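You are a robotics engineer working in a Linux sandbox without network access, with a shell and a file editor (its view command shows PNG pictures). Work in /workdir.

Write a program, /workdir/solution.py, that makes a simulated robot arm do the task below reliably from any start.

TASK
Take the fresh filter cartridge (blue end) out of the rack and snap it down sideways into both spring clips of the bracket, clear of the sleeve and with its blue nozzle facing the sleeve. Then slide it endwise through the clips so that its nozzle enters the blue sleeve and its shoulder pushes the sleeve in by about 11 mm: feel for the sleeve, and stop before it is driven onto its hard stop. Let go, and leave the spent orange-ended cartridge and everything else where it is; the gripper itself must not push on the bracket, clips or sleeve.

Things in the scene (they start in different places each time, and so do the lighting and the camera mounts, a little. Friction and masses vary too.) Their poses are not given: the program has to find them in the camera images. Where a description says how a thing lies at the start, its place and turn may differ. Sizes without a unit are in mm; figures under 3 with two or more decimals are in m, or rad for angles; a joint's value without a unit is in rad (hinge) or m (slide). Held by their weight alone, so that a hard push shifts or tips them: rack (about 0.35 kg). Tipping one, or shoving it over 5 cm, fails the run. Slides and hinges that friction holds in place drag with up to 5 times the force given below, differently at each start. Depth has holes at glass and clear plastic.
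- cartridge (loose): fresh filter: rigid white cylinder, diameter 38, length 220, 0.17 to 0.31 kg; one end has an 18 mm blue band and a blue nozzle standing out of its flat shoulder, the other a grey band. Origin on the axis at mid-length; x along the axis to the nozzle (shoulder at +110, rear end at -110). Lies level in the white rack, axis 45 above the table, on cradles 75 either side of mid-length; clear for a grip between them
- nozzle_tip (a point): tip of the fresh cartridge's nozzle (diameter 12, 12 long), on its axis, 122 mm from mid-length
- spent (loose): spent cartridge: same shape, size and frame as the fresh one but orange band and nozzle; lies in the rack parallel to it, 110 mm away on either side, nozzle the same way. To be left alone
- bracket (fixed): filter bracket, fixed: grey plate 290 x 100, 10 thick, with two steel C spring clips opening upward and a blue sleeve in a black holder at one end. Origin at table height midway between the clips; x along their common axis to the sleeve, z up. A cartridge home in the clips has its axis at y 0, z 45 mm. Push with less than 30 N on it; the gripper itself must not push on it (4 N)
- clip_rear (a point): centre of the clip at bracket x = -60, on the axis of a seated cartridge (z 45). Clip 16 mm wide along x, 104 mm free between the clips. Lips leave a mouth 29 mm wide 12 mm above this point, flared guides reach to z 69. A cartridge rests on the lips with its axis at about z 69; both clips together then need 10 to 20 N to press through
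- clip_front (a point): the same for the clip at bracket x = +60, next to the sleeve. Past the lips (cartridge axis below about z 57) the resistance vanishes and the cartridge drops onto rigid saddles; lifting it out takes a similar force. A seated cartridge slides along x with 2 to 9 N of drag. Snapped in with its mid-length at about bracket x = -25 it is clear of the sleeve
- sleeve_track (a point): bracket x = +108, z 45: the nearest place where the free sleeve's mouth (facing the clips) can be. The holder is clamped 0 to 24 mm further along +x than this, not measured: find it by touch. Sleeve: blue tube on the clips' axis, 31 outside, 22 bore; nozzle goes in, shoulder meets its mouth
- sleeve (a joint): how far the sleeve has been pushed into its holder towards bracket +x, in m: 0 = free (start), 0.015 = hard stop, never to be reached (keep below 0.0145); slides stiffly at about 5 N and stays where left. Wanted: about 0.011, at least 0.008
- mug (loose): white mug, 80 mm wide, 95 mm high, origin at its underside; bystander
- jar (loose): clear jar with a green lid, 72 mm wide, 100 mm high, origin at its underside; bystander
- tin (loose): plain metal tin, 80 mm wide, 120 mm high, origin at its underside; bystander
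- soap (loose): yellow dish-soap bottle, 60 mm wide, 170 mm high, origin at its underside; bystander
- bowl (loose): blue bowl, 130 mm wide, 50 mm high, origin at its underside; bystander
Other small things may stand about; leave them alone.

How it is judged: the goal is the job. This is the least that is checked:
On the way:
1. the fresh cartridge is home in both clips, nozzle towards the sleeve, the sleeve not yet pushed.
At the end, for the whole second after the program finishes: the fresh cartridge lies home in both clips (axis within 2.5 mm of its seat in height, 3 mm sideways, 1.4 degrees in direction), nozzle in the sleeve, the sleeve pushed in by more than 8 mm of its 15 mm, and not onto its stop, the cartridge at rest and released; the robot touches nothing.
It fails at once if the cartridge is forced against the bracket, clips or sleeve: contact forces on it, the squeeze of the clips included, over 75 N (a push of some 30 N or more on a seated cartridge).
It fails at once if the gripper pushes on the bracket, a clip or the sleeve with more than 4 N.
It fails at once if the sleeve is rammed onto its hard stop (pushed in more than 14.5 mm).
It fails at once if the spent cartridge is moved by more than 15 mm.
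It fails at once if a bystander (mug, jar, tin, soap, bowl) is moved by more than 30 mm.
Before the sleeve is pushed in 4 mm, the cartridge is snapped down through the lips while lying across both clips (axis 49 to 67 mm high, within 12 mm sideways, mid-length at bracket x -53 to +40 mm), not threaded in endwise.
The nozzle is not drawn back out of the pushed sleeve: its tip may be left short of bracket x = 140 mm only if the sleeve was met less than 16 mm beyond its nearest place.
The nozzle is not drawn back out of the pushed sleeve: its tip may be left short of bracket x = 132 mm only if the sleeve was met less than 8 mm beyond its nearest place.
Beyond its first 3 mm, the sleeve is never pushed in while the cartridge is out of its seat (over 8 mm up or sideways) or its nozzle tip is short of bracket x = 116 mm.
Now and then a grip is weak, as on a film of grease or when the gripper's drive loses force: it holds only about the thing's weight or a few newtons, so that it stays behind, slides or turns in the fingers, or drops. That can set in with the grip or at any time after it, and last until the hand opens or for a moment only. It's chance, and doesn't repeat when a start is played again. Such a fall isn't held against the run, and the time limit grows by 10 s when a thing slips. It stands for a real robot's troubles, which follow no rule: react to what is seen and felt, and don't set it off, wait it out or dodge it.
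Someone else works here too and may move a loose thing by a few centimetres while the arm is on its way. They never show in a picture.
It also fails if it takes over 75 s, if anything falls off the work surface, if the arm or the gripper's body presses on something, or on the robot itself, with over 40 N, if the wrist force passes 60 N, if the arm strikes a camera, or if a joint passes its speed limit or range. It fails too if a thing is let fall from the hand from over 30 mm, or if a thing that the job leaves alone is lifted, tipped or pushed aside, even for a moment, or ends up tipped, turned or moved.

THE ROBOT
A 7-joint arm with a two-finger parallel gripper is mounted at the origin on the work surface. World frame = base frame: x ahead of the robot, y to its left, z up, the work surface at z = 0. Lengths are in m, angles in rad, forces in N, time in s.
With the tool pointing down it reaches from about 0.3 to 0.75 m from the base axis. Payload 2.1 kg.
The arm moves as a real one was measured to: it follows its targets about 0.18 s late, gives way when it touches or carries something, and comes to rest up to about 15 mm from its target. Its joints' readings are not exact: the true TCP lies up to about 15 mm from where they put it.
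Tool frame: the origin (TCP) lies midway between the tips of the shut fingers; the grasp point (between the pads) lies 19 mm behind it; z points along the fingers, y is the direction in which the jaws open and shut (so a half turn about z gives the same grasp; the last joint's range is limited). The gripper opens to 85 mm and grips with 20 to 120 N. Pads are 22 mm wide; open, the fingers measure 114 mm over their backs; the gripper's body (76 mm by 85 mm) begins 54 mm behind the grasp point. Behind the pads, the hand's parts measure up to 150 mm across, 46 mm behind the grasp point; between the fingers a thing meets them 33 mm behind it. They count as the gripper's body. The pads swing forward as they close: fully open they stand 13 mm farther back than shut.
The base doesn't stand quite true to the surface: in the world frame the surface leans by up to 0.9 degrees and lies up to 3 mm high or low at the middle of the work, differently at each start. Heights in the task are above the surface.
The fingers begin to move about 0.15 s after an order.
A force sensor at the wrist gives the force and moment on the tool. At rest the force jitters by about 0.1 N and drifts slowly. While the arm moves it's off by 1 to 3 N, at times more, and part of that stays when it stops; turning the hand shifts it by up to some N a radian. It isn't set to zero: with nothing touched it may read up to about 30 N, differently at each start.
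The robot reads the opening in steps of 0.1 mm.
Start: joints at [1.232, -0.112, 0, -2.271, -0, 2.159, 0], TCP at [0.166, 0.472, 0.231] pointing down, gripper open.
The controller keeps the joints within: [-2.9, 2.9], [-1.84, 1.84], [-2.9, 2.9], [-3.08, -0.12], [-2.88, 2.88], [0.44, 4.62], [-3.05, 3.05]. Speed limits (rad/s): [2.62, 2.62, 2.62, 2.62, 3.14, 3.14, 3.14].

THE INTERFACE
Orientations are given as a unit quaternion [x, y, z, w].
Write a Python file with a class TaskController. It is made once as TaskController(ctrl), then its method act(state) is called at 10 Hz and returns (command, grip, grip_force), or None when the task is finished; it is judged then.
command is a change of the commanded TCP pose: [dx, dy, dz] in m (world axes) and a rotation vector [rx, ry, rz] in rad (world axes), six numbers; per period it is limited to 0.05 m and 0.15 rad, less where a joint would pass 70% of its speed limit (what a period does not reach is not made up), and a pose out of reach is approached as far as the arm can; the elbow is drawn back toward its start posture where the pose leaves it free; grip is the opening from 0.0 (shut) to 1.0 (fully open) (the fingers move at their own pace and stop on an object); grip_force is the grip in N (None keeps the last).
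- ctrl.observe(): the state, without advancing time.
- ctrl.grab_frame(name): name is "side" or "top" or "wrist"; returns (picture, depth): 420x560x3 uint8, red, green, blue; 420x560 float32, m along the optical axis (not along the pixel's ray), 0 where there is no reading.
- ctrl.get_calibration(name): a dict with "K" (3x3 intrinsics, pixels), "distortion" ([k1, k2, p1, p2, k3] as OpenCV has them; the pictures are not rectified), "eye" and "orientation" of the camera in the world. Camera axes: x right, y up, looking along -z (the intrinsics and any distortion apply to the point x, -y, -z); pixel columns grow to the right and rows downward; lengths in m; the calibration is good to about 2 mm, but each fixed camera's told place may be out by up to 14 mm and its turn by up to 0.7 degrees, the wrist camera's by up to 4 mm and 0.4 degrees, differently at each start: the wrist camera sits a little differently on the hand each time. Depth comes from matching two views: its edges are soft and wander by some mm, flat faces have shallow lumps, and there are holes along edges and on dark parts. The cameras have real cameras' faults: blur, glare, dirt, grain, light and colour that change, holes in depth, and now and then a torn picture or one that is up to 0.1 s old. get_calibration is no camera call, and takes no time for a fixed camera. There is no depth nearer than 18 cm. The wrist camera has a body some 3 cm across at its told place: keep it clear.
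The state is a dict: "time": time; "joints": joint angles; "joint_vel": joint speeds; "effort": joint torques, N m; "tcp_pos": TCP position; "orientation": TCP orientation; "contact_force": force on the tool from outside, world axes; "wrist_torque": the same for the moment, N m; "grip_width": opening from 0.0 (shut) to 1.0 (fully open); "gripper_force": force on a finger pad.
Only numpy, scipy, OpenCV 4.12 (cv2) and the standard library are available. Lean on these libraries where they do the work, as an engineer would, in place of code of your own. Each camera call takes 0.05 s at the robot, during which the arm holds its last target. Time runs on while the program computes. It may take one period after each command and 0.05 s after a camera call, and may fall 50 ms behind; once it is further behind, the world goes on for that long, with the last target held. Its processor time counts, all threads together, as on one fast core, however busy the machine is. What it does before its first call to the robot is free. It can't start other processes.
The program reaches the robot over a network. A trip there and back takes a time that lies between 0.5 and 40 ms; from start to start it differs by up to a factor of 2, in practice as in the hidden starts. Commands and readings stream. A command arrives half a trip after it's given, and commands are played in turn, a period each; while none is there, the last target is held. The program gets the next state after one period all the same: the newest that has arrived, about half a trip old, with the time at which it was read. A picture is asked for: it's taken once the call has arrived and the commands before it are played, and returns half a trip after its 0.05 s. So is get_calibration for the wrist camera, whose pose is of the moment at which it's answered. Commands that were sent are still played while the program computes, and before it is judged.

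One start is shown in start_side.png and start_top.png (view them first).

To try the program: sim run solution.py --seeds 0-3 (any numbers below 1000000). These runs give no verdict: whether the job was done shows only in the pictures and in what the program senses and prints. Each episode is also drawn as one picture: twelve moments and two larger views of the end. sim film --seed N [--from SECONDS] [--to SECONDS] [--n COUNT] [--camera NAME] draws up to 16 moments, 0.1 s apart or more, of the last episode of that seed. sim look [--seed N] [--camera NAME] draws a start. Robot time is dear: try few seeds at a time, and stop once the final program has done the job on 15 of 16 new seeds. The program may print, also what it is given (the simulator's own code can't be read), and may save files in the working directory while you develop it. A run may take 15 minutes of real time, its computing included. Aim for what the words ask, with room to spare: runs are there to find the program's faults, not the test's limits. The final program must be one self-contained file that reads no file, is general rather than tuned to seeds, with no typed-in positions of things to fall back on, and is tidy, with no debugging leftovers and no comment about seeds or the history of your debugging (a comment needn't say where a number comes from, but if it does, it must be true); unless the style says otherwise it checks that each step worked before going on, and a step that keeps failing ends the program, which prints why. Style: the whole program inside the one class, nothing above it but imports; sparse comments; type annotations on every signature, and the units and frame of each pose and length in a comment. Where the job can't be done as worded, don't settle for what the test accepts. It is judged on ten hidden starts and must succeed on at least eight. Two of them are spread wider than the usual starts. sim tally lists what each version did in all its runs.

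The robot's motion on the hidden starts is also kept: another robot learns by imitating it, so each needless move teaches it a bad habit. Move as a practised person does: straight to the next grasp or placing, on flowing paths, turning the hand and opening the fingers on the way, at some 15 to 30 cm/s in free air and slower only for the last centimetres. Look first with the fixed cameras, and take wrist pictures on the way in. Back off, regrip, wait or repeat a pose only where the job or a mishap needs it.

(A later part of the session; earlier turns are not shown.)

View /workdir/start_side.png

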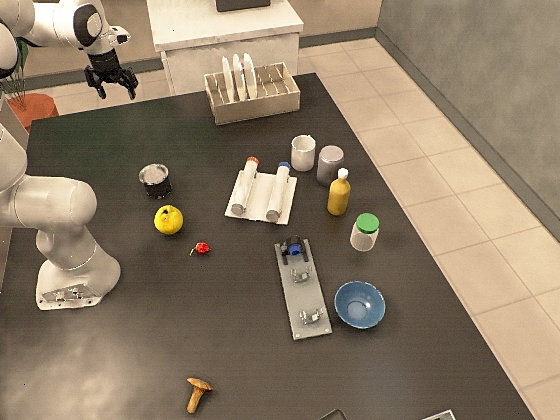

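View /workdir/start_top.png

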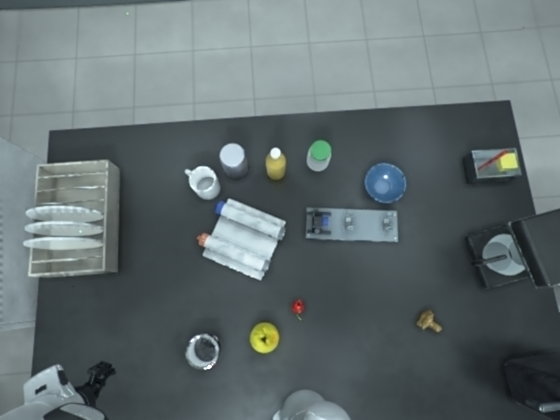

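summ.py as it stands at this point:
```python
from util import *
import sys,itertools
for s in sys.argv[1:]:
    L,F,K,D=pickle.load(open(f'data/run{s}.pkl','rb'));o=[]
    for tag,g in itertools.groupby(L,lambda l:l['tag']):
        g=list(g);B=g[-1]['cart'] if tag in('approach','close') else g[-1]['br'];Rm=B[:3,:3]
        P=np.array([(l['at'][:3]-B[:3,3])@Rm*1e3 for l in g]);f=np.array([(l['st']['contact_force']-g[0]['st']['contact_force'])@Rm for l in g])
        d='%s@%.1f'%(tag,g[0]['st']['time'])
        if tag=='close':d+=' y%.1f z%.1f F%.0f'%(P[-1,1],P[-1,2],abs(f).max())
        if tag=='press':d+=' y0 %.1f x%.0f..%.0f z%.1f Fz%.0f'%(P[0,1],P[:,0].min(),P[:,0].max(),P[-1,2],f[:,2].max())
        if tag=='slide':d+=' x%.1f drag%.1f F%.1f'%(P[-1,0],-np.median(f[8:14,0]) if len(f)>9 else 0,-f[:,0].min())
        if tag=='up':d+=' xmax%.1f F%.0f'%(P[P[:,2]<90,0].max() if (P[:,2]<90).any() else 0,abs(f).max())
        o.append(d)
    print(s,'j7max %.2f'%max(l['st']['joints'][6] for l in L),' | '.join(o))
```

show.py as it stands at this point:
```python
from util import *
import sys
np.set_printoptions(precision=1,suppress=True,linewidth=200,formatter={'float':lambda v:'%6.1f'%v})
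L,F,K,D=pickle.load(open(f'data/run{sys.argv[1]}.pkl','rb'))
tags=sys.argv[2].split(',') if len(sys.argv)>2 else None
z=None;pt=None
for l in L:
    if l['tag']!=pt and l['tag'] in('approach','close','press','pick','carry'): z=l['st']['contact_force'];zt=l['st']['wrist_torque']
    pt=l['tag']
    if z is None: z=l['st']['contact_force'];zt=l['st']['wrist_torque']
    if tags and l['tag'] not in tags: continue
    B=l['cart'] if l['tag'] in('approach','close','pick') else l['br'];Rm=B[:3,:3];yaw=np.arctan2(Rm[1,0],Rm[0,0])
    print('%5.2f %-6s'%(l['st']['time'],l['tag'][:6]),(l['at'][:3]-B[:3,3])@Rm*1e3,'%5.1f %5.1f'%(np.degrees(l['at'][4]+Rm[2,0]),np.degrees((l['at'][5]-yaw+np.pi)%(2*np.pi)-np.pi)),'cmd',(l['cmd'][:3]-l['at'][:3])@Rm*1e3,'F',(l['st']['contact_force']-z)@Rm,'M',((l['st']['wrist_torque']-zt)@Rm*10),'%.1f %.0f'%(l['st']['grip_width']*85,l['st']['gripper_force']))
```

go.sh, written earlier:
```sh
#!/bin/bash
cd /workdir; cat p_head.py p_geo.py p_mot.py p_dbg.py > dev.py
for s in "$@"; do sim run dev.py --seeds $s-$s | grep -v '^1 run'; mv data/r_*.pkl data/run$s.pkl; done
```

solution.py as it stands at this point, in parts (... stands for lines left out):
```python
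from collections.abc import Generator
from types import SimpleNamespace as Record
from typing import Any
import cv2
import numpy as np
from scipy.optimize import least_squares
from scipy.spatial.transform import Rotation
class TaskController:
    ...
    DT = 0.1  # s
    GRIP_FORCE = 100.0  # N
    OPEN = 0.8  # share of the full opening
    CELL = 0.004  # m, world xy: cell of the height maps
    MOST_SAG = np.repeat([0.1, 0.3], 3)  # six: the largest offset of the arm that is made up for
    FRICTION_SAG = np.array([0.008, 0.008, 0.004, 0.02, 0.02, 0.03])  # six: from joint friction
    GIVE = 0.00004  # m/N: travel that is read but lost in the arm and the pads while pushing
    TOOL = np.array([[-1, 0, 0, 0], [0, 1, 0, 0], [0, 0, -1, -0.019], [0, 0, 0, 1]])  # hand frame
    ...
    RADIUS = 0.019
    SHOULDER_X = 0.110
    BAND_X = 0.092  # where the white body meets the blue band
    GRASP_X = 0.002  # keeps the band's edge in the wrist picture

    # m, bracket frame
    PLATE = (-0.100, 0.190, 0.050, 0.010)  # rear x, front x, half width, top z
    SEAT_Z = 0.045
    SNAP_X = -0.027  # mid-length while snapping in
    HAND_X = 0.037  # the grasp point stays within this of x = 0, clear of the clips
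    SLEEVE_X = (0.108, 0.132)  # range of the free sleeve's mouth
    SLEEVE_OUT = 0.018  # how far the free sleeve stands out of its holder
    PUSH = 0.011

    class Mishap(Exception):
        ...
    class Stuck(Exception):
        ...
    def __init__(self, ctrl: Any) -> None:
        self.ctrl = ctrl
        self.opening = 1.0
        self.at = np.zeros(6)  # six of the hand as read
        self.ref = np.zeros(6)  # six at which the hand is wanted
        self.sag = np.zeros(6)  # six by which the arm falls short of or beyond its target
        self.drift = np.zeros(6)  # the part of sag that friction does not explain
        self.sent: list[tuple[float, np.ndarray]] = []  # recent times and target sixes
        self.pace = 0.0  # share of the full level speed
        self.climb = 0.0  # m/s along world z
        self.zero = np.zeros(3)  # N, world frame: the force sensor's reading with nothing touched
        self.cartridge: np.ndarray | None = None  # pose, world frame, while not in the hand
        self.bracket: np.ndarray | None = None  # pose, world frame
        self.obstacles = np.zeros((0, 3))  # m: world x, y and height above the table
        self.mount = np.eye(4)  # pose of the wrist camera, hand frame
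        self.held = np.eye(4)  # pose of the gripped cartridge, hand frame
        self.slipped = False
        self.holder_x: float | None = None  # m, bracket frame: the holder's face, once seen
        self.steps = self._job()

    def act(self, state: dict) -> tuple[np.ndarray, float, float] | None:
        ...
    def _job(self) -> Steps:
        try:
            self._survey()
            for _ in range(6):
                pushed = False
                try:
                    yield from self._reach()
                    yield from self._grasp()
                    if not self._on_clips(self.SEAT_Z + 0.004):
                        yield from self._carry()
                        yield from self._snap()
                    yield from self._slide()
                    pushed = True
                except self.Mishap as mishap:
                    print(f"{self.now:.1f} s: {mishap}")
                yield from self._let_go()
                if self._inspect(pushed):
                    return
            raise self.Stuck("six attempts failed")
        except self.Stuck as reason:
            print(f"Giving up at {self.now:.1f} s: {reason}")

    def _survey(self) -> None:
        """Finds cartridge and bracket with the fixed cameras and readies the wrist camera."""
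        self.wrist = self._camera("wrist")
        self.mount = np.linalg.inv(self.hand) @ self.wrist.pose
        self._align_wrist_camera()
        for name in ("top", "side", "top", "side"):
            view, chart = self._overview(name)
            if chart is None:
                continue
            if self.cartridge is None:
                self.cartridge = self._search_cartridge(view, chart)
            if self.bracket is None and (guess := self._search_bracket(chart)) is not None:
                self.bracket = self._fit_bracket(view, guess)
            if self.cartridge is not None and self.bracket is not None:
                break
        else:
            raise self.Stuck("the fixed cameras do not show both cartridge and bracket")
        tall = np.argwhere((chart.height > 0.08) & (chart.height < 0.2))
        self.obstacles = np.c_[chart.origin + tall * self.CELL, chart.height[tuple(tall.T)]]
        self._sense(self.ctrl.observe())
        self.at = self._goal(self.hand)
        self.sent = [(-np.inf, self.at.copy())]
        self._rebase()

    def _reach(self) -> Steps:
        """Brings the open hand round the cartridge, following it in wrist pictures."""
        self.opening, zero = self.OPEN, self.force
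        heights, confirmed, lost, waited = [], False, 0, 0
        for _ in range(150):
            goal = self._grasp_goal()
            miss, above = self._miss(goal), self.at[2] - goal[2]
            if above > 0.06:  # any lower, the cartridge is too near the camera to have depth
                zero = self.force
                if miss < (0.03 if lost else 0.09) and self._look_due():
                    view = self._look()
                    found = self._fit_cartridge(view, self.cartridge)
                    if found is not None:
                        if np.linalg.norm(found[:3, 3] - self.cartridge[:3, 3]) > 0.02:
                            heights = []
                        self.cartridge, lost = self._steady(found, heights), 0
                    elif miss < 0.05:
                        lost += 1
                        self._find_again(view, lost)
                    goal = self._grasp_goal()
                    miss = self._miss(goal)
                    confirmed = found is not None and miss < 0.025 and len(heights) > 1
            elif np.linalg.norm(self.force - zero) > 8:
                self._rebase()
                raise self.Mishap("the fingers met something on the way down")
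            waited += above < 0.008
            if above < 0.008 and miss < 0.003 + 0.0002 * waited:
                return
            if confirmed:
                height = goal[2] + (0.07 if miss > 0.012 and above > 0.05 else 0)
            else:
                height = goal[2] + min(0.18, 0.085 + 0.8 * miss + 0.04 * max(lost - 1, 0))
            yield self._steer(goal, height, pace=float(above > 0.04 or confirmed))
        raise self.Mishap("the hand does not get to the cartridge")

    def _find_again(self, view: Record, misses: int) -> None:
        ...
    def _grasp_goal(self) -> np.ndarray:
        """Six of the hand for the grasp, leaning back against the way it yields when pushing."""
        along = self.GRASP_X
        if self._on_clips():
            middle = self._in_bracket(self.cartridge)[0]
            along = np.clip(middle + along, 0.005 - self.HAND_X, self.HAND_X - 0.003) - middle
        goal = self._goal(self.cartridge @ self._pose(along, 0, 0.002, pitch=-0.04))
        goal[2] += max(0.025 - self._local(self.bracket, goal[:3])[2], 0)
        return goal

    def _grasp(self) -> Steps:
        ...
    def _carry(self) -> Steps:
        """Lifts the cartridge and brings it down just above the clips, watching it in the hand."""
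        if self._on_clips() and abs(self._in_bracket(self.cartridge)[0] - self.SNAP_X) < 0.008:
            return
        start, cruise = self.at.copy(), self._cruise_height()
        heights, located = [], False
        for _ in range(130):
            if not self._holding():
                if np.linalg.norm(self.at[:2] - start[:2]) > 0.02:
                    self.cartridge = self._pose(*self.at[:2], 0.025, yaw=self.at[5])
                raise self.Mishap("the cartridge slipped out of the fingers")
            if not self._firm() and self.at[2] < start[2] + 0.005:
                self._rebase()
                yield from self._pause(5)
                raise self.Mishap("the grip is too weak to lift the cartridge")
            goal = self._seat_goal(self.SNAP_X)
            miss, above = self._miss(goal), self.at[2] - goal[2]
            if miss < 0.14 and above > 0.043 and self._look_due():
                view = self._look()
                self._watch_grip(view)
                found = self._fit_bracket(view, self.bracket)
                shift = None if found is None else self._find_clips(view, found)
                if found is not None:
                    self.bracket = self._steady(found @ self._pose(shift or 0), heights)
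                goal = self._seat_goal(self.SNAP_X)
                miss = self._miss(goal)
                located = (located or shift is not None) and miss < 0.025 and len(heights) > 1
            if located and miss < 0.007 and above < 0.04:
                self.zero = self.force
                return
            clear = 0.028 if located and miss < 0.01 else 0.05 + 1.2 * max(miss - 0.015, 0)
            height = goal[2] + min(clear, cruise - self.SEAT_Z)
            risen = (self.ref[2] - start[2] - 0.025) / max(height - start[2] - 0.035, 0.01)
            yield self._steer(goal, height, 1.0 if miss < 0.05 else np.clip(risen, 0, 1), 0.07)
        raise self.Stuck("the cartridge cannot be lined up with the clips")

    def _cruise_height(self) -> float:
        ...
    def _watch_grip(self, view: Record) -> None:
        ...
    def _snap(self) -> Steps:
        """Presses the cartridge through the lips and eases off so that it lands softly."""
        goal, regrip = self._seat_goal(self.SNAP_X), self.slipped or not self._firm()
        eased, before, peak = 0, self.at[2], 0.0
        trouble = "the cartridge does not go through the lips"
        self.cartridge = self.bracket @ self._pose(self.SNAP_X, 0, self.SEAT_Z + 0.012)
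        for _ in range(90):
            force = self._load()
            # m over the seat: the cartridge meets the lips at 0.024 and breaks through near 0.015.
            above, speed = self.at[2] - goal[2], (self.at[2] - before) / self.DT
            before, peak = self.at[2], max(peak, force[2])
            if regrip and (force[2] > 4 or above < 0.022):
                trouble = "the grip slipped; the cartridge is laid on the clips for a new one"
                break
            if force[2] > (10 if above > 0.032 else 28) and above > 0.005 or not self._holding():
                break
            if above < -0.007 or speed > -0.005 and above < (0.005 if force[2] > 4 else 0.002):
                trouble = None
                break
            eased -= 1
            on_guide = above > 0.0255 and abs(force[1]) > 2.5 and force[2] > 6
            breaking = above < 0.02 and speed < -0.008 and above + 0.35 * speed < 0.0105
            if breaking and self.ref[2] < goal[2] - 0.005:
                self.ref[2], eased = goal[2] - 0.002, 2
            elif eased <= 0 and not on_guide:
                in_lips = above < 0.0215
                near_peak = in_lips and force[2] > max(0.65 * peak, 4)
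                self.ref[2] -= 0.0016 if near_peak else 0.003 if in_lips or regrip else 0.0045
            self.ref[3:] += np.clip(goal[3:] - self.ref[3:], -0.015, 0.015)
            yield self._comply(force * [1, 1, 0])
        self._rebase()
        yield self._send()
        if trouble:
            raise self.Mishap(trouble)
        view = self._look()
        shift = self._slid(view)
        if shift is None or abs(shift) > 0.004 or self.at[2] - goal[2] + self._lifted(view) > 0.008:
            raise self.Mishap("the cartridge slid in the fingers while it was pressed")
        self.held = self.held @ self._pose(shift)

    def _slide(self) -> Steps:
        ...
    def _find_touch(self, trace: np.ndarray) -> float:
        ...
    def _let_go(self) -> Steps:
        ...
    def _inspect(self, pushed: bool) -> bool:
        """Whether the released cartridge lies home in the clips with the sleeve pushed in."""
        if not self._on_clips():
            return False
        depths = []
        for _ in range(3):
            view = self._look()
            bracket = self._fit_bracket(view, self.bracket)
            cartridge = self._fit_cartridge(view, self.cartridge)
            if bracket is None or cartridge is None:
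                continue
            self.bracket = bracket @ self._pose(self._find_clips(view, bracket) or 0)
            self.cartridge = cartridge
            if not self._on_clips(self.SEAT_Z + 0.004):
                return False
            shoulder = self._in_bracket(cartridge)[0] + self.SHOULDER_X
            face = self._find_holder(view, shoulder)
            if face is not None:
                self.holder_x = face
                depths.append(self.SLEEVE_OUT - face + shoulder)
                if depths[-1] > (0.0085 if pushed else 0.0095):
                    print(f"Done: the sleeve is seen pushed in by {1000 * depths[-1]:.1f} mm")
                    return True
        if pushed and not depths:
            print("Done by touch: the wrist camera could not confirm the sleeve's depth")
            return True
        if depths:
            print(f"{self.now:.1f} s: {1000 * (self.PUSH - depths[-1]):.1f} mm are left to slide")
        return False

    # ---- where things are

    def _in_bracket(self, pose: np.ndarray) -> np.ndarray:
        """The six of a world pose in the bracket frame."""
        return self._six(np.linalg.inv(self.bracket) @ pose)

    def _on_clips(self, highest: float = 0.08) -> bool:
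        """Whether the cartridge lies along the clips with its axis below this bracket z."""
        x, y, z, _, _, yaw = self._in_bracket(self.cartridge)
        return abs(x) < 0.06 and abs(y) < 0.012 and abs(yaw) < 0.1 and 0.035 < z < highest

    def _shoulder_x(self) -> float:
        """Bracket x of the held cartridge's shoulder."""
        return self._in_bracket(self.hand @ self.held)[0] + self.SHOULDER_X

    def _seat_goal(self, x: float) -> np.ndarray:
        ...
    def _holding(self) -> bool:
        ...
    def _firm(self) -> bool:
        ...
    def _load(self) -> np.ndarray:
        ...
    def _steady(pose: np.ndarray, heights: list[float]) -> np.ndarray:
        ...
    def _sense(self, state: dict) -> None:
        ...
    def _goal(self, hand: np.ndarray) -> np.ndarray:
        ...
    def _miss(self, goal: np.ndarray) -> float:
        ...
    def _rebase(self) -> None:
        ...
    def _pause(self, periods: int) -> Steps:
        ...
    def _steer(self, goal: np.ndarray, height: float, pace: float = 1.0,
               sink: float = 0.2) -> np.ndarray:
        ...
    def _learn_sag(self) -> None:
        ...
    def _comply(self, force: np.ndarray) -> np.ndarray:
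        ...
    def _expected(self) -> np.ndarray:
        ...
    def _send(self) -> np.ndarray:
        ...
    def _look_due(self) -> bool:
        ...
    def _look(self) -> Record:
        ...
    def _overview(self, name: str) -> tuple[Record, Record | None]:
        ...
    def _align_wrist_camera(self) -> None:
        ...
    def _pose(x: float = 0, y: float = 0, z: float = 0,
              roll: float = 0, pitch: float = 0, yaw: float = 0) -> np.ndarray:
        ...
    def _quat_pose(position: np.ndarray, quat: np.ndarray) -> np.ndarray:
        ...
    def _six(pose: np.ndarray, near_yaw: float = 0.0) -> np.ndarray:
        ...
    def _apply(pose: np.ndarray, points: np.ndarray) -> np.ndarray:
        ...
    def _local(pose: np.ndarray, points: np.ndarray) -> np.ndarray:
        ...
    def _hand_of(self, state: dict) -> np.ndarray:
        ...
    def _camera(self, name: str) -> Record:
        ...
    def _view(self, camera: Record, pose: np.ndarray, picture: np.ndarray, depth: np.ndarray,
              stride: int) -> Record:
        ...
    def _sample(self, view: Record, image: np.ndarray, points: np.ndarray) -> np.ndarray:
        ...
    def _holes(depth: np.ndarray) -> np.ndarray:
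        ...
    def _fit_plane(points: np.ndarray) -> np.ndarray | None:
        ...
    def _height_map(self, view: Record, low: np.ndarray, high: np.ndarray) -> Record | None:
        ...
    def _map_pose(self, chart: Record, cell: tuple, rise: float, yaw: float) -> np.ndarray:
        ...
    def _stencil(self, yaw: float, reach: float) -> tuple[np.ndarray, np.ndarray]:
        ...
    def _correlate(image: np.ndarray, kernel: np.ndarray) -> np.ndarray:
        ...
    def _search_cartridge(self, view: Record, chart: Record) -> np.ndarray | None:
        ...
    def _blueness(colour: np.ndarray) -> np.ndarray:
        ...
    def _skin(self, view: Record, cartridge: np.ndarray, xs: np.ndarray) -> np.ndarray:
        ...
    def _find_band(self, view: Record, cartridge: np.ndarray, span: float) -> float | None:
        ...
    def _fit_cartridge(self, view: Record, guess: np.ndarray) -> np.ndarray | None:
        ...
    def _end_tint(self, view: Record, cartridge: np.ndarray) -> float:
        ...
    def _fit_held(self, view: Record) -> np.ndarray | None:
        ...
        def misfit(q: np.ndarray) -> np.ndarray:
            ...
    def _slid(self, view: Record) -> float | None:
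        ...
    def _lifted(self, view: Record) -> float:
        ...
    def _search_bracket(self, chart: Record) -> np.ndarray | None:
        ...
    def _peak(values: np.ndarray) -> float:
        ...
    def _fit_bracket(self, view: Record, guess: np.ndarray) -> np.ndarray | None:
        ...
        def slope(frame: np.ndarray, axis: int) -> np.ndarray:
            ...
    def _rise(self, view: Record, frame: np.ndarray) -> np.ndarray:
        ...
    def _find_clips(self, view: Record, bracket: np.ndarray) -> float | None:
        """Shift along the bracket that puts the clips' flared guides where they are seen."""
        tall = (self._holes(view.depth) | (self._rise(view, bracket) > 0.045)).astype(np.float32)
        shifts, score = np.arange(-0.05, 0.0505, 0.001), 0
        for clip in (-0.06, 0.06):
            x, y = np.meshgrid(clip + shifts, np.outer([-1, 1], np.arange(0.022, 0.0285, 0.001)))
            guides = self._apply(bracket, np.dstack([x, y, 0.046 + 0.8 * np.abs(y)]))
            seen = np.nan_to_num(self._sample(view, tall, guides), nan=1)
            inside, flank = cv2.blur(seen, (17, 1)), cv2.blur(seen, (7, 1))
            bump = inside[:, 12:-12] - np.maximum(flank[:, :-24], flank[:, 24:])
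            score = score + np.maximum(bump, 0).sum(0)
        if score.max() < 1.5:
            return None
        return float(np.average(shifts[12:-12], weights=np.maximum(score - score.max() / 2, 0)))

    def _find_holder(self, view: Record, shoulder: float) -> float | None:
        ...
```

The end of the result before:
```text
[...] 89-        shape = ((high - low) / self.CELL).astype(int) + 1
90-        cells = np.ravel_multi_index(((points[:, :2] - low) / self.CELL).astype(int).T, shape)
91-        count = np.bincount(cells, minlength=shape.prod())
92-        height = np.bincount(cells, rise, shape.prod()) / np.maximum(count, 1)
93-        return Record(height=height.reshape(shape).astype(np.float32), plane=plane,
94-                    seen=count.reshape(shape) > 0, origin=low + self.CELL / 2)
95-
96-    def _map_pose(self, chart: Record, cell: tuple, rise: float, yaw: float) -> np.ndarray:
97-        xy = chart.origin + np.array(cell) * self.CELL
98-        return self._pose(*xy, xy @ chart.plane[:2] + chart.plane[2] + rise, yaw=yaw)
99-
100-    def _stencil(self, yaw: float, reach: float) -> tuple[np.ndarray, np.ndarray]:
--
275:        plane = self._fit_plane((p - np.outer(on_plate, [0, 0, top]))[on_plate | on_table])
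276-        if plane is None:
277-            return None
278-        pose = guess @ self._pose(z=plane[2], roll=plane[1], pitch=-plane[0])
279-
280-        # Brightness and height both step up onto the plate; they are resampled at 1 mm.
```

```bash
cd /workdir && cat t2.py; cat > t5.py <<'E'
from t2 import *
import sys
for s in sys.argv[1:]:
  L,F=load(s);t.wrist=F[0]['v'].camera
  for f in F:
    if f['tag'] not in('insp',) and f is not F[-1]: continue
    v=f['v'];c=t._fit_cartridge(v,f['cart']);b=t._fit_bracket(v,f['br'])
    if c is None or b is None: print(s,f['t'],'none',c is None,b is None);continue
    print(s,round(f['t'],1),'c in b',f6(np.linalg.inv(b)@c),'b vs prior',f6(np.linalg.inv(f['br'])@b), 'clips',t._find_clips(v,b))
E
OMP_NUM_THREADS=1 python3 t5.py 1 2 3 4 5 6 7 8 9 10 11 12 13 14 15 101 210
```

```text
from t1 import *
from types import SimpleNamespace as V
def load(s):
    L,F,K,D=pickle.load(open(f'data/run{s}.pkl','rb'))
    t.ctrl.cal=dict(K=K,distortion=D,eye=np.zeros(3),orientation=[0,0,0,1]);cam=t._camera('w')
    for f in F: f['v']=t._view(cam,f['pose'],f['pic'],f['depth'],2);f['v'].hand=f['hand']
    return L,F
1 14.1 c in b [-26.   -0.3  44.8   0.2  -0.    0. ] b vs prior [ 1.3 -1.6  0.6 -0.2 -0.   0. ] clips 0.00014489881507543748
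1 14.2 c in b [-26.   -0.4  44.9   0.2  -0.   -0.1] b vs prior [ 0.2 -0.1  0.   0.  -0.  -0. ] clips 0.00031352366002910734
1 14.2 c in b [-26.2  -0.2  44.8   0.2  -0.1  -0.1] b vs prior [ 0.  -0.1 -0.   0.  -0.  -0. ] clips 9.777631668483842e-05
1 22.4 c in b [17.1 -0.4 44.8 -0.  -0.   0.1] b vs prior [-2.8  0.4 -0.3  0.  -0.  -0. ] clips 0.0003579590629828852
1 22.5 c in b [16.7 -0.5 44.8  0.   0.1 -0. ] b vs prior [ 0.  -0.2  0.2 -0.   0.  -0. ] clips -0.00039917328383624927
1 22.6 c in b [15.7 -0.5 44.8  0.   0.   0. ] b vs prior [ 1.4 -0.2  0.1 -0.   0.  -0. ] clips -0.0013047718448482013
2 17.8 c in b [24.7 -0.1 45.1  0.1 -0.  -0. ] b vs prior [ 0.3 -2.   0.8 -0.1 -0.   0. ] clips -0.0002387210087588186
3 11.4 c in b [-31.6  -0.2  68.8  -0.   -0.4   0.1] b vs prior [-0.4  1.7  0.5  0.   0.  -0. ] clips -0.0006372144422489388
3 21.9 c in b [23.7 -0.1 44.7  0.1 -0.   0.1] b vs prior [-0.9 -1.8  1.1 -0.1 -0.1  0.1] clips -0.0005025034981127026
4 15.0 c in b [-26.9  -0.4  44.1   0.   -0.    0.2] b vs prior [ 1.7 -0.1  1.1 -0.   0.   0. ] clips -0.0015873662145804558
4 15.0 c in b [-26.9  -0.3  44.2   0.   -0.    0.2] b vs prior [ 1.6 -0.   0.  -0.  -0.   0. ] clips -0.001150282374140776
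4 15.1 c in b [-26.8  -0.2  44.2   0.    0.    0.1] b vs prior [ 0.9  0.  -0.  -0.   0.   0. ] clips -0.0013036659918280716
4 23.7 c in b [29.4 -0.4 44.2  0.1  0.1  0.2] b vs prior [ 0.1 -1.1  0.7 -0.1 -0.1  0. ] clips 0.0004755806843928263
5 12.1 c in b [-30.   -0.3  69.4   0.   -0.4  -0.1] b vs prior [-1.3  0.5  0.  -0.   0.   0. ] clips 0.00014436702525278444
5 17.9 c in b [-29.2  -0.2  45.1  -0.   -0.1  -0.1] b vs prior [-1.   0.1 -0.   0.   0.   0. ] clips -0.0007269454801910792
5 18.1 c in b [-29.   -0.   45.1   0.   -0.2  -0.1] b vs prior [ 0.6 -0.1  0.  -0.  -0.  -0. ] clips -0.0006920789653323368
5 18.2 c in b [-28.5  -0.2  45.2   0.   -0.1  -0.2] b vs prior [ 0.1  0.1 -0.  -0.  -0.  -0. ] clips -3.8605708079423566e-05
5 26.7 c in b [20.2 -0.1 45.1  0.1 -0.1 -0.1] b vs prior [-1.  -1.4  0.8 -0.1 -0.  -0. ] clips 0.000430705835662909
6 16.8 c in b [12.5 -0.3 45.   0.  -0.  -0.2] b vs prior [ 0.7 -1.6  1.3 -0.  -0.   0. ] clips -0.0004420965627020887
7 17.1 c in b [26.7 -0.1 44.6  0.1  0.   0. ] b vs prior [ 0.6 -2.1  1.4 -0.1  0.   0. ] clips -0.000581070172941198
8 18.2 c in b [21.3 -0.2 44.6  0.   0.  -0.1] b vs prior [ 1.5 -1.8  1.7 -0.  -0.1 -0.4] clips -0.0003635327161303951
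9 17.9 c in b [23.1 -0.9 44.3  0.1  0.   0.1] b vs prior [ 2.2  1.1  0.8 -0.1 -0.1 -0.4] clips -0.0006967344127679041
10 19.5 c in b [26.  -0.3 44.9  0.   0.1  0.1] b vs prior [ 0.5 -1.3  1.  -0.  -0.  -0.1] clips -0.0003367596583658604
11 29.9 c in b [20.7 -0.4 44.7  0.1  0.   0.1] b vs prior [ 0.8 -2.2  0.7 -0.1  0.  -0. ] clips 0.0004966520656241514
12 12.35 none True False
12 12.4417 none True False
12 12.5333 none True False
12 32.5 c in b [29.5  0.2 44.7  0.1 -0.1 -0.4] b vs prior [ 1.3 -0.6  1.2 -0.1 -0.1  0.9] clips 4.084013175687698e-06
13 12.8 c in b [-29.   -0.3  66.7  -0.   -1.5   0.1] b vs prior [ 1.6  0.8  0.4  0.   0.  -0. ] clips -0.0004947855037162874
13 22.7 c in b [ 9.8 -0.2 44.3  0.   0.   0. ] b vs prior [-0.4 -0.9  0.4 -0.  -0.  -0. ] clips -0.00029722946562762737
14 15.4 c in b [-8.7 -0.  45.   0.1 -0.1  0.1] b vs prior [-0.7  0.1  0.5 -0.1 -0.   0.4] clips 0.0004477815977814032
14 15.5 c in b [-8.8 -0.1 45.   0.1 -0.1  0.1] b vs prior [-0.3 -0.1  0.1 -0.  -0.  -0. ] clips 0.0007032427088954862
14 15.6 c in b [-9.3 -0.1 45.   0.1 -0.1 -0. ] b vs prior [-0.3  0.   0.   0.   0.  -0. ] clips -0.0002416116446631298
14 23.9 c in b [22.7 -0.1 45.  -0.   0.  -0. ] b vs prior [-1.1  0.2 -0.1  0.   0.   0. ] clips -0.0007088058223874705
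15 13.6 none True False
15 13.75 none True False
15 13.9 none True False
15 33.8 c in b [15.4 -0.1 45.1  0.  -0.   0.1] b vs prior [-1.  -0.7  1.1 -0.  -0.1  0. ] clips 0.0009233225430271258
101 23.2 c in b [-35.6  -0.2  68.1  -0.   -0.7  -0. ] b vs prior [-1.   1.1  1.6  0.   0.  -0.4] clips -0.00035877374492554123
101 34.7 c in b [15.9 -0.2 44.5  0.1  0.  -0.1] b vs prior [-0.6 -0.7  1.6 -0.1 -0.  -0. ] clips -0.00010725010858675975
210 17.2 c in b [16.7 -0.2 44.4  0.  -0.1  0.1] b vs prior [ 1.3  0.5  0.7 -0.  -0.   0. ] clips -0.0003962802952595311
```

```bash
cd /workdir && python3 -c "
import cv2,numpy as np
a=cv2.imread('pics/part_0_210.png');b=cv2.imread('pics/film_60_210.png')
def c(im,k,lab):
    r,q=divmod(k,4);o=cv2.resize(im[r*225+95:r*225+170,q*300+130:q*300+195],None,fx=4,fy=4,interpolation=cv2.INTER_CUBIC);cv2.putText(o,lab,(5,290),0,.8,(0,255,255),2);return o
fs=[c(a,1,'13'),c(a,2,'15'),c(b,4,'15.2'),c(a,3,'17'),c(a,4,'19'),c(a,5,'21'),c(b,6,'22.7'),c(a,6,'23'),c(a,7,'25'),c(b,7,'26.5'),c(a,8,'27'),c(a,9,'29'),c(b,8,'30.3'),c(a,10,'31'),c(a,11,'33'),c(b,9,'34.1'),c(a,12,'35'),c(a,15,'41')]
cv2.imwrite('m.png',np.vstack([np.hstack(fs[i:i+6]) for i in(0,6,12)]))"
```

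View /workdir/m.png

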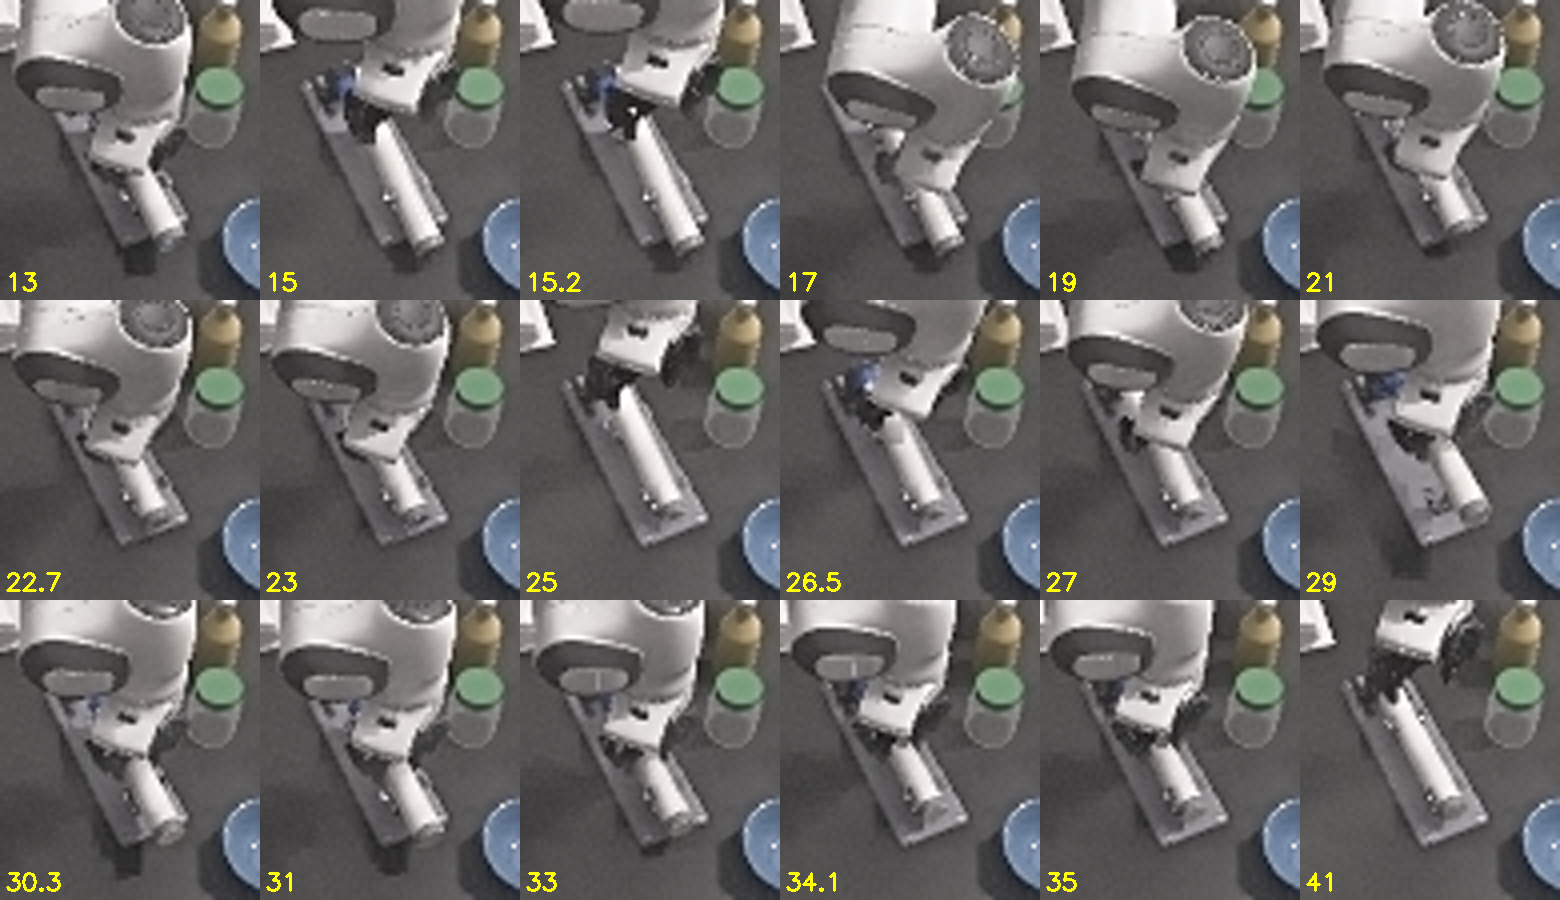

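```bash
cd /workdir && cp solution.py v20.py && cat > ed.py <<'E'
import re
files={f:open(f).read() for f in('p_head.py','p_mot.py','p_geo.py')}
def rep(a,b,n=1):
    hit=[f for f in files if a in files[f]]
    assert len(hit)==1 and files[hit[0]].count(a)==n,(a,hit)
    files[hit[0]]=files[hit[0]].replace(a,b)
rep('self._on_clips(self.SEAT_Z + 0.004)','self._seated()',2)
rep('''    def _on_clips(self, highest: float = 0.08) -> bool:
        """Whether the cartridge lies along the clips with its axis below this bracket z."""
        x, y, z, _, _, yaw = self._in_bracket(self.cartridge)
        return abs(x) < 0.06 and abs(y) < 0.012 and abs(yaw) < 0.1 and 0.035 < z < highest
''','''    def _on_clips(self) -> bool:
        """Whether the cartridge lies along the clips, in them or on their lips."""
        x, y, z, _, _, yaw = self._in_bracket(self.cartridge)
        return abs(x) < 0.06 and abs(y) < 0.012 and abs(yaw) < 0.1 and 0.035 < z < 0.08

    def _seated(self) -> bool:
        """Whether the cartridge's axis is past the lips at both clips."""
        x, _, z, _, pitch, _ = self._in_bracket(self.cartridge)
        highest = max(z - pitch * (clip - x) for clip in self.CLIPS_X)
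        return self._on_clips() and highest < self.SEAT_Z + 0.008
''')
rep('''    SEAT_Z = 0.045
''','''    CLIPS_X = (-0.060, 0.060)
    SEAT_Z = 0.045
''')
rep('for clip in (-0.06, 0.06):','for clip in self.CLIPS_X:')
rep('''            middle = self._in_bracket(self.cartridge)[0]
            along = np.clip(middle + along, 0.005 - self.HAND_X, self.HAND_X - 0.003) - middle
''','''            middle, _, _, _, pitch, _ = self._in_bracket(self.cartridge)
            room = self.HAND_X - 0.004 - 0.04 * abs(pitch)
            along = np.clip(middle + along, -room, room) - middle
''')
rep('abs(self._in_bracket(self.cartridge)[0] - self.SNAP_X) < 0.008','-0.041 < self._in_bracket(self.cartridge)[0] < -0.018')
rep('''        goal, regrip = self._seat_goal(self.SNAP_X), self.slipped or not self._firm()
''','''        goal, regrip = self._seat_goal(self.SNAP_X), self.slipped or not self._firm()
        # A cartridge that is in one clip only is held down there and turned into the other.
        while not regrip and abs(goal[4] - self.ref[4]) > 0.03:
            force = self._load()
            self.ref[2] -= np.clip(0.0005 * (12 - force[2]), -0.003, 0.003)
            self.ref[4] += np.sign(goal[4] - self.ref[4]) * 0.012
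            yield self._comply(force * [1, 1, 0])
''')
rep('''        self._rebase()
        yield self._send()
        shift = self._slid(self._look())
        shift = first''','''        if self.holder_x is None and np.isfinite(touch):
            self.holder_x = touch + self.SLEEVE_OUT
        self._rebase()
        yield self._send()
        shift = self._slid(self._look())
        shift = first''')
rep("the holder's face, once seen","the holder's face, once found")
rep('''                if depths[-1] > (0.0085''','''                if depths[-1] > 0.0135:
                    raise self.Stuck("the sleeve is seen at or near its hard stop")
                if depths[-1] > (0.0085''')
for f in files: open(f,'w').write(files[f])
E
python3 ed.py && ./go.sh && cat > p_tilt.py <<'E'

_Dev = TaskController
class TaskController(_Dev):
    first=True
    def _snap(s):
        if not s.first:
            yield from super()._snap(); return
        s.first=False; s.tag='press'
        g=s._goal(s.bracket@s._pose(-.06,0,.045,pitch=-.2)@s._pose(@X@)@np.linalg.inv(s.held))
        for _ in range(80):
            f=s._load()
            s.ref[3:]+=np.clip(g[3:]-s.ref[3:],-.03,.03)
            if abs(g[4]-s.ref[4])<.05: s.ref[2]-=.002
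            if s.at[2]<g[2]+.004 or f[2]>20: break
            yield s._comply(f*[1,1,0])
        s._rebase(); yield s._send()
        s.cartridge = s.bracket @ s._pose(s.SNAP_X, 0, s.SEAT_Z + 0.012)
        raise s.Mishap('INJECT tilt')
E
cat > got.sh <<'E'
#!/bin/bash
cd /workdir; ./go.sh; { cat dev.py; sed "s/@X@/0.033/" p_tilt.py; } > fault.py
sim run fault.py --seeds $1-$1 | grep -v '^1 run'; mv data/r_*.pkl data/run$1.pkl; python3 summ.py $1
E
chmod +x got.sh; ./got.sh 210;  OMP_NUM_THREADS=1 python3 t5.py 210; python3 show.py 210 | awk '$1>11' | grep -v slide
```

```text
seed 210: ran (25.23 s, 1.31 s of it while the program computed)
  peaks (forces smoothed over 0.04 s; joint_speed as a share of its limit): {'wrist_N': 13.79, 'joint_speed': 0.33}
  printed:
    11.7 s: INJECT tilt
    Done: the sleeve is seen pushed in by 10.7 mm
seed 210 drawn, picture: /workdir/pics/film_62_210.png
210 j7max 2.13 approach@0.9 | close@4.7 y0.4 z-0.4 F5 | carry@5.3 | press@9.4 y0 -4.8 x-30..-26 z51.2 Fz10 | up@11.7 xmax-24.9 F9 | approach@13.8 | close@15.9 y-1.4 z1.1 F11 | press@16.4 y0 0.2 x-27..-25 z48.1 Fz8 | slide@18.0 x21.8 drag7.7 F16.7 | up@22.2 xmax21.9 F3 | insp@23.8
210 13.8 c in b [-27.9  -0.2  52.2  -0.1 -11.2   0.1] b vs prior [-1.8  2.1  0.1  0.1  0.   0. ] clips 0.0015072761017548928
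210 23.8 c in b [16.7 -0.4 44.5  0.1 -0.1  0.2] b vs prior [ 1.  -1.5  1.1 -0.1 -0.   0. ] clips 9.856014031910205e-05
11.01 press  [ -29.3    2.0   70.3] -13.6  -0.4 cmd [   0.0   -4.5  -16.5] F [  -1.1    0.6    7.6] M [   1.4    3.9    0.4] 35.5 101
11.11 press  [ -29.3    2.1   69.1] -13.7  -0.4 cmd [  -0.4   -4.3  -17.3] F [  -1.2    0.6    7.6] M [   1.8    3.9    0.2] 35.5 101
11.21 press  [ -29.4    2.1   67.4] -13.8  -0.4 cmd [  -0.6   -4.2  -17.5] F [  -0.7    0.3    7.4] M [   1.1    3.5    0.3] 35.5 101
11.31 press  [ -29.4    2.2   64.9] -13.8  -0.4 cmd [  -0.9   -4.3  -17.1] F [  -1.0   -0.1    6.4] M [   0.2    3.4    0.2] 35.5 101
11.41 press  [ -29.0    2.4   61.4] -13.9  -0.4 cmd [  -1.4   -4.7  -15.6] F [  -0.4   -0.5    4.9] M [  -1.2    2.8    0.2] 35.5 100
11.51 press  [ -27.9    2.8   56.4] -14.1  -0.4 cmd [  -2.5   -5.9  -12.5] F [   0.1   -2.0   -0.1] M [  -4.2    3.1   -0.5] 35.5 100
11.61 press  [ -26.5    2.1   51.2] -14.1  -0.2 cmd [   0.0    0.0    0.0] F [   0.2    4.2    9.9] M [  11.3    0.4    4.3] 35.5 102
11.71 up     [ -26.7    2.1   51.3] -14.2  -0.2 cmd [   0.2   -0.1   -0.1] F [   1.5    4.6   10.8] M [  11.1   -4.8    4.5] 35.5 101
11.81 up     [ -26.7    2.1   51.4] -14.2  -0.2 cmd [   0.2    0.0   -0.3] F [   0.7    4.2    7.4] M [  10.7   -0.3    4.4] 35.5 101
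11.91 up     [ -26.7    2.1   51.5] -14.2  -0.2 cmd [   0.2    0.0   -0.3] F [   0.8    4.3    7.3] M [  10.9   -0.4    4.3] 35.5 101
12.01 up     [ -26.6    2.0   51.5] -14.2  -0.2 cmd [   0.2    0.0   -0.3] F [   0.9    4.5    7.2] M [  11.1    0.0    4.5] 35.5 101
12.11 up     [ -26.7    2.0   51.6] -14.3  -0.2 cmd [   0.3    0.0   -0.4] F [   0.7    4.2    6.7] M [  10.8    0.2    4.5] 35.5 101
12.21 up     [ -26.8    2.1   51.6] -14.3  -0.2 cmd [   0.3    0.0   -0.4] F [   0.5    4.2    6.1] M [  10.6    0.5    4.2] 35.5 101
12.31 up     [ -26.8    2.1   51.6] -14.3  -0.2 cmd [   0.4   -0.0   -0.4] F [   0.5    4.0    6.1] M [  10.7    0.4    3.9] 35.5 101
12.41 up     [ -26.8    2.1   51.7] -14.3  -0.1 cmd [   0.3   -0.0   -0.5] F [  -0.1    3.8    7.6] M [   9.8    0.3    3.3] 36.1 65
12.51 up     [ -26.2    1.9   51.7] -14.4  -0.1 cmd [  -0.5    0.3    6.2] F [  -0.2    0.1    3.8] M [   0.4    1.9    0.1] 49.9 0
12.61 up     [ -25.4    1.5   51.8] -14.5  -0.0 cmd [  -2.0    0.8   20.0] F [  -0.2   -0.1    3.4] M [   0.6    1.8    0.2] 64.5 0
12.71 up     [ -24.9    1.3   52.0] -14.5  -0.0 cmd [  -3.4    1.2   39.9] F [  -0.1    0.2    3.5] M [   0.5    1.6    0.1] 68.0 0
12.81 up     [ -25.4    0.4   54.2] -14.4   0.1 cmd [  -3.5    2.5   57.7] F [   0.4   -0.0    3.1] M [   0.7    1.9    0.2] 68.0 0
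12.91 up     [ -26.6   -0.9   62.5] -14.2   0.2 cmd [  -2.4    4.6   67.0] F [  -0.1    0.0    2.2] M [   0.8    2.2   -0.0] 68.0 0
13.01 up     [ -27.2   -1.5   78.4] -14.1   0.2 cmd [  -2.1    5.9   66.4] F [  -0.3    0.4    2.7] M [   0.9    1.9    0.1] 68.0 0
13.11 up     [ -27.7   -1.7   99.6] -14.1   0.2 cmd [  -2.0    6.8   58.1] F [  -0.3    0.1    3.9] M [   0.6    1.6    0.1] 68.0 0
13.21 up     [ -27.9   -1.2  121.5] -14.1   0.1 cmd [  -2.1    6.7   46.5] F [  -0.2   -0.5    4.0] M [   0.5    1.5   -0.0] 68.0 0
13.31 up     [ -28.7   -0.0  140.3] -13.7   0.1 cmd [  -1.3    5.7   35.3] F [  -0.3   -0.3    3.8] M [   0.6    1.7   -0.0] 68.0 0
13.41 up     [ -31.7    1.3  154.8] -12.0   0.0 cmd [   2.9    4.2   24.1] F [  -0.9    0.5    3.6] M [   1.0    1.7    0.2] 68.0 0
13.51 up     [ -33.9    0.6  165.9]  -9.2  -0.0 cmd [   6.6    5.4   14.2] F [  -0.9    0.7    3.7] M [   0.4    1.3    0.2] 68.0 0
13.61 up     [ -31.7   -1.9  174.1]  -6.7   0.0 cmd [   4.4    9.2    6.2] F [  -0.1   -0.1    4.0] M [   0.2    0.5   -0.0] 68.0 0
13.80 approa [  29.8   -6.8  124.3]   6.6  -0.2 cmd [  -6.0   14.7   -6.4] F [   0.0    0.0    0.0] M [   0.0    0.0    0.0] 68.0 0
13.97 approa [  29.0   -4.4  123.4]   7.1  -0.5 cmd [  -7.7   13.1  -16.5] F [  -1.1    0.3   -0.5] M [   0.2    0.3   -0.2] 68.0 0
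14.17 approa [  24.9    1.1  120.1]   6.8  -1.2 cmd [  -5.5    6.7  -23.3] F [   0.1    0.1    0.1] M [   0.3    0.3   -0.2] 68.0 0
14.27 approa [  23.1    4.3  115.1]   5.3  -1.6 cmd [  -4.1    1.9  -22.6] F [  -0.8    0.5   -0.4] M [   0.4    0.5   -0.1] 68.0 0
14.37 approa [  20.3    6.6  109.9]   3.7  -1.8 cmd [  -0.5   -2.1  -17.8] F [  -1.3    0.1    0.8] M [   0.2    1.0   -0.3] 68.0 0
14.57 approa [  16.3   10.2   95.7]   0.1  -1.6 cmd [   3.3  -10.0  -10.4] F [  -2.2   -0.1   -0.3] M [   0.5    1.9   -0.5] 68.0 0
14.67 approa [  16.0   11.1   91.5]  -0.7  -1.3 cmd [   3.2  -13.9  -13.2] F [  -1.2    0.9   -0.5] M [   0.6    2.0   -0.3] 68.0 0
14.77 approa [  17.3   10.3   89.7]  -1.1  -1.0 cmd [   1.1  -15.1  -15.5] F [  -1.1    0.7   -0.2] M [   0.8    1.9   -0.3] 68.0 0
14.97 approa [  20.9    6.9   83.6]  -2.0  -0.3 cmd [  -6.5  -13.3  -21.8] F [  -0.2    0.8   -0.2] M [   0.6    1.7   -0.2] 68.0 0
15.07 approa [  20.8    5.5   78.9]  -2.4  -0.1 cmd [ -10.3  -13.3  -33.3] F [  -0.3    1.1    0.3] M [   0.3    1.7   -0.1] 68.0 0
15.17 approa [  19.6    4.2   74.5]  -2.5   0.0 cmd [ -12.0  -12.6  -42.9] F [  -0.5    0.4    0.2] M [   0.5    1.8   -0.2] 68.0 0
15.36 approa [  13.8    0.9   55.8]  -2.7   0.0 cmd [  -8.3   -9.3  -36.6] F [  -1.2    1.0    0.4] M [   0.5    1.7   -0.4] 68.0 0
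15.46 approa [  10.6    0.3   41.6]  -2.8   0.0 cmd [  -6.9   -8.8  -32.0] F [  -0.6    0.9   -0.3] M [   0.4    2.1   -0.1] 68.0 0
15.56 approa [   8.4    0.2   30.4]  -2.8   0.0 cmd [  -5.7   -8.9  -27.0] F [  -0.7    0.1   -0.4] M [   0.8    2.0   -0.4] 68.0 0
15.66 approa [   6.5   -0.4   21.4]  -2.7   0.1 cmd [  -4.1   -7.9  -20.3] F [  -0.6   -0.1    0.3] M [   0.5    2.0   -0.3] 68.0 0
15.76 approa [   5.1   -1.1   13.2]  -2.6   0.1 cmd [  -2.8   -6.8  -13.2] F [  -0.7    0.0    0.1] M [   0.6    1.8   -0.2] 68.0 0
15.86 close  [   4.0   -1.5    6.6]  -2.5   0.1 cmd [  -1.7   -6.0   -6.8] F [   0.0    0.0    0.0] M [   0.0    0.0    0.0] 68.0 0
15.96 close  [   3.4   -1.8    2.5]  -2.5   0.1 cmd [  -1.1   -5.3   -2.4] F [  -0.3    0.1   -0.8] M [   0.1    0.0   -0.1] 68.0 0
16.06 close  [   3.1   -1.9    1.1]  -2.5   0.1 cmd [  -0.6   -4.7   -0.5] F [  -0.3   -0.2   -0.6] M [   0.2   -0.1    0.1] 67.5 0
16.16 close  [   2.9   -2.2    1.1]  -2.5   0.0 cmd [  -0.3   -3.9   -0.5] F [   0.1    0.0   -0.4] M [   0.0   -0.1    0.1] 53.7 0
16.26 close  [   3.0   -1.4    1.1]  -2.6   0.0 cmd [  -0.4   -4.4   -0.2] F [  -0.2   11.3    4.3] M [  32.3   -0.0    1.4] 38.8 6
16.45 press  [ -27.3    0.2   52.9] -13.7   0.4 cmd [   0.8   -4.7   -3.5] F [   0.0    0.0    0.0] M [   0.0    0.0    0.0] 35.5 99
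16.55 press  [ -27.4    0.2   52.9] -13.7   0.4 cmd [   0.9   -3.6   -6.5] F [  -0.0   -0.2   -0.1] M [   0.0    0.2   -0.0] 35.5 99
16.65 press  [ -27.4    0.2   52.9] -13.7   0.4 cmd [   1.1   -2.1   -9.5] F [   0.1    0.7    0.4] M [   1.8   -0.5    0.3] 35.5 99
16.75 press  [ -27.4    0.1   52.9] -13.7   0.4 cmd [   1.4    0.0  -12.4] F [   0.5    2.2    3.0] M [   6.1   -3.6    1.2] 35.5 100
16.85 press  [ -27.4    0.0   52.7] -13.6   0.4 cmd [   1.8    2.3  -14.3] F [   0.7    2.6    5.2] M [   7.0   -5.6    1.5] 35.5 100
16.95 press  [ -27.3    0.1   52.5] -13.4   0.4 cmd [   1.9    4.4  -15.1] F [   0.2    2.5    7.1] M [   7.2   -6.1    1.4] 35.5 100
17.05 press  [ -27.3    0.2   52.3] -13.0   0.6 cmd [   2.0    6.4  -15.7] F [   0.3    2.1    7.6] M [   5.8   -6.7    0.1] 35.5 100
17.15 press  [ -27.1    0.2   52.1] -12.5   0.8 cmd [   2.0    7.8  -16.1] F [   0.3    0.9    7.9] M [   4.4   -6.4   -1.6] 35.5 100
17.25 press  [ -27.0    0.4   51.9] -11.9   1.1 cmd [   2.1    9.0  -16.4] F [   0.3    0.2    8.1] M [   2.4   -6.3   -3.2] 35.5 100
17.35 press  [ -26.9    0.4   51.6] -11.2   1.2 cmd [   1.8   10.1  -16.7] F [  -0.5   -0.3    7.9] M [   0.3   -6.6   -3.9] 35.5 100
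17.45 press  [ -26.7    0.3   51.2] -10.6   1.2 cmd [   1.7   10.9  -16.8] F [  -0.2   -1.0    8.2] M [  -1.5   -6.5   -4.3] 35.5 100
17.55 press  [ -26.5    0.3   50.7]  -9.8   1.2 cmd [   1.4   11.6  -17.1] F [  -0.2   -1.1    7.6] M [  -2.9   -6.4   -4.5] 35.5 100
17.65 press  [ -26.2    0.3   50.1]  -9.1   1.2 cmd [   1.1   12.1  -17.3] F [  -0.3   -2.0    7.5] M [  -3.9   -5.9   -5.0] 35.5 100
17.75 press  [ -25.8    0.2   49.4]  -8.4   1.3 cmd [   0.7   12.5  -17.4] F [  -0.2   -2.0    7.6] M [  -4.7   -5.6   -5.1] 35.5 101
17.85 press  [ -25.4    0.2   48.1]  -7.6   1.3 cmd [   0.0    0.0    0.0] F [   1.1   -2.3    6.4] M [  -5.8   -3.8   -5.2] 35.5 100
22.24 up     [  21.9   -1.0   47.5]  -6.0   1.3 cmd [  -0.0    0.1   -0.1] F [  -0.8   -2.6   -1.8] M [  -5.1    8.5   -3.4] 35.5 100
22.34 up     [  21.8   -1.1   47.5]  -6.0   1.3 cmd [  -0.0    0.1   -0.1] F [  -0.6   -2.6   -2.2] M [  -4.8    8.1   -3.8] 35.5 100
22.44 up     [  21.9   -1.1   47.5]  -6.0   1.3 cmd [  -0.1    0.1   -0.1] F [  -1.2   -3.8   -3.8] M [  -7.9    9.7   -3.9] 36.0 66
22.54 up     [  21.9   -1.0   47.4]  -6.0   1.3 cmd [  -0.2    0.1    7.0] F [  -0.4   -3.0   -3.1] M [  -6.2    0.6   -3.2] 49.8 0
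22.64 up     [  21.9   -1.0   47.3]  -6.0   1.3 cmd [  -0.6    0.0   21.1] F [  -0.3   -3.0   -3.4] M [  -6.4    0.4   -3.2] 64.3 0
22.74 up     [  21.9   -1.0   47.5]  -6.0   1.3 cmd [  -1.0    0.1   41.1] F [   0.0   -3.0   -3.4] M [  -6.5    0.2   -3.1] 68.0 0
22.84 up     [  21.5   -2.0   49.9]  -5.9   1.4 cmd [  -0.9    1.4   58.9] F [   0.0   -3.2   -4.4] M [  -6.6    0.5   -3.1] 68.0 0
22.94 up     [  21.2   -3.0   58.3]  -5.9   1.5 cmd [  -1.0    3.1   68.7] F [   0.2   -3.7   -4.7] M [  -6.5    0.5   -2.9] 68.0 0
23.04 up     [  21.3   -3.9   74.3]  -5.9   1.7 cmd [  -1.6    4.6   68.6] F [  -0.2   -3.4   -4.3] M [  -6.7    0.6   -3.1] 68.0 0
23.14 up     [  21.5   -4.7   95.6]  -6.0   1.9 cmd [  -2.4    6.2   60.8] F [   0.6   -3.3   -3.7] M [  -6.7    0.6   -2.9] 68.0 0
23.24 up     [  21.5   -4.6  117.8]  -6.1   2.1 cmd [  -3.0    6.8   49.5] F [  -0.0   -2.5   -2.9] M [  -6.8    0.4   -2.9] 68.0 0
23.34 up     [  21.8   -2.9  137.2]  -6.2   2.1 cmd [  -4.0    5.1   38.3] F [  -0.3   -2.7   -3.5] M [  -6.7    0.4   -3.0] 68.0 0
23.44 up     [  21.3    0.1  152.7]  -5.9   2.0 cmd [  -4.0    1.1   27.1] F [  -0.7   -3.2   -2.8] M [  -6.8    0.7   -3.0] 68.0 0
23.54 up     [  20.7    1.9  164.6]  -5.3   1.8 cmd [  -3.8   -1.7   16.8] F [  -0.3   -3.1   -2.2] M [  -7.1    0.6   -2.8] 68.0 0
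23.64 up     [  20.8    1.7  172.8]  -4.8   1.6 cmd [  -4.4   -2.1    9.1] F [  -0.7   -2.8   -3.0] M [  -7.2    0.5   -3.0] 68.0 0
23.84 insp   [  19.3    1.9  178.4]  -4.1   1.4 cmd [  -3.9   -1.1    2.5] F [  -0.0   -3.4   -3.3] M [  -7.8    0.4   -3.0] 68.0 0
```

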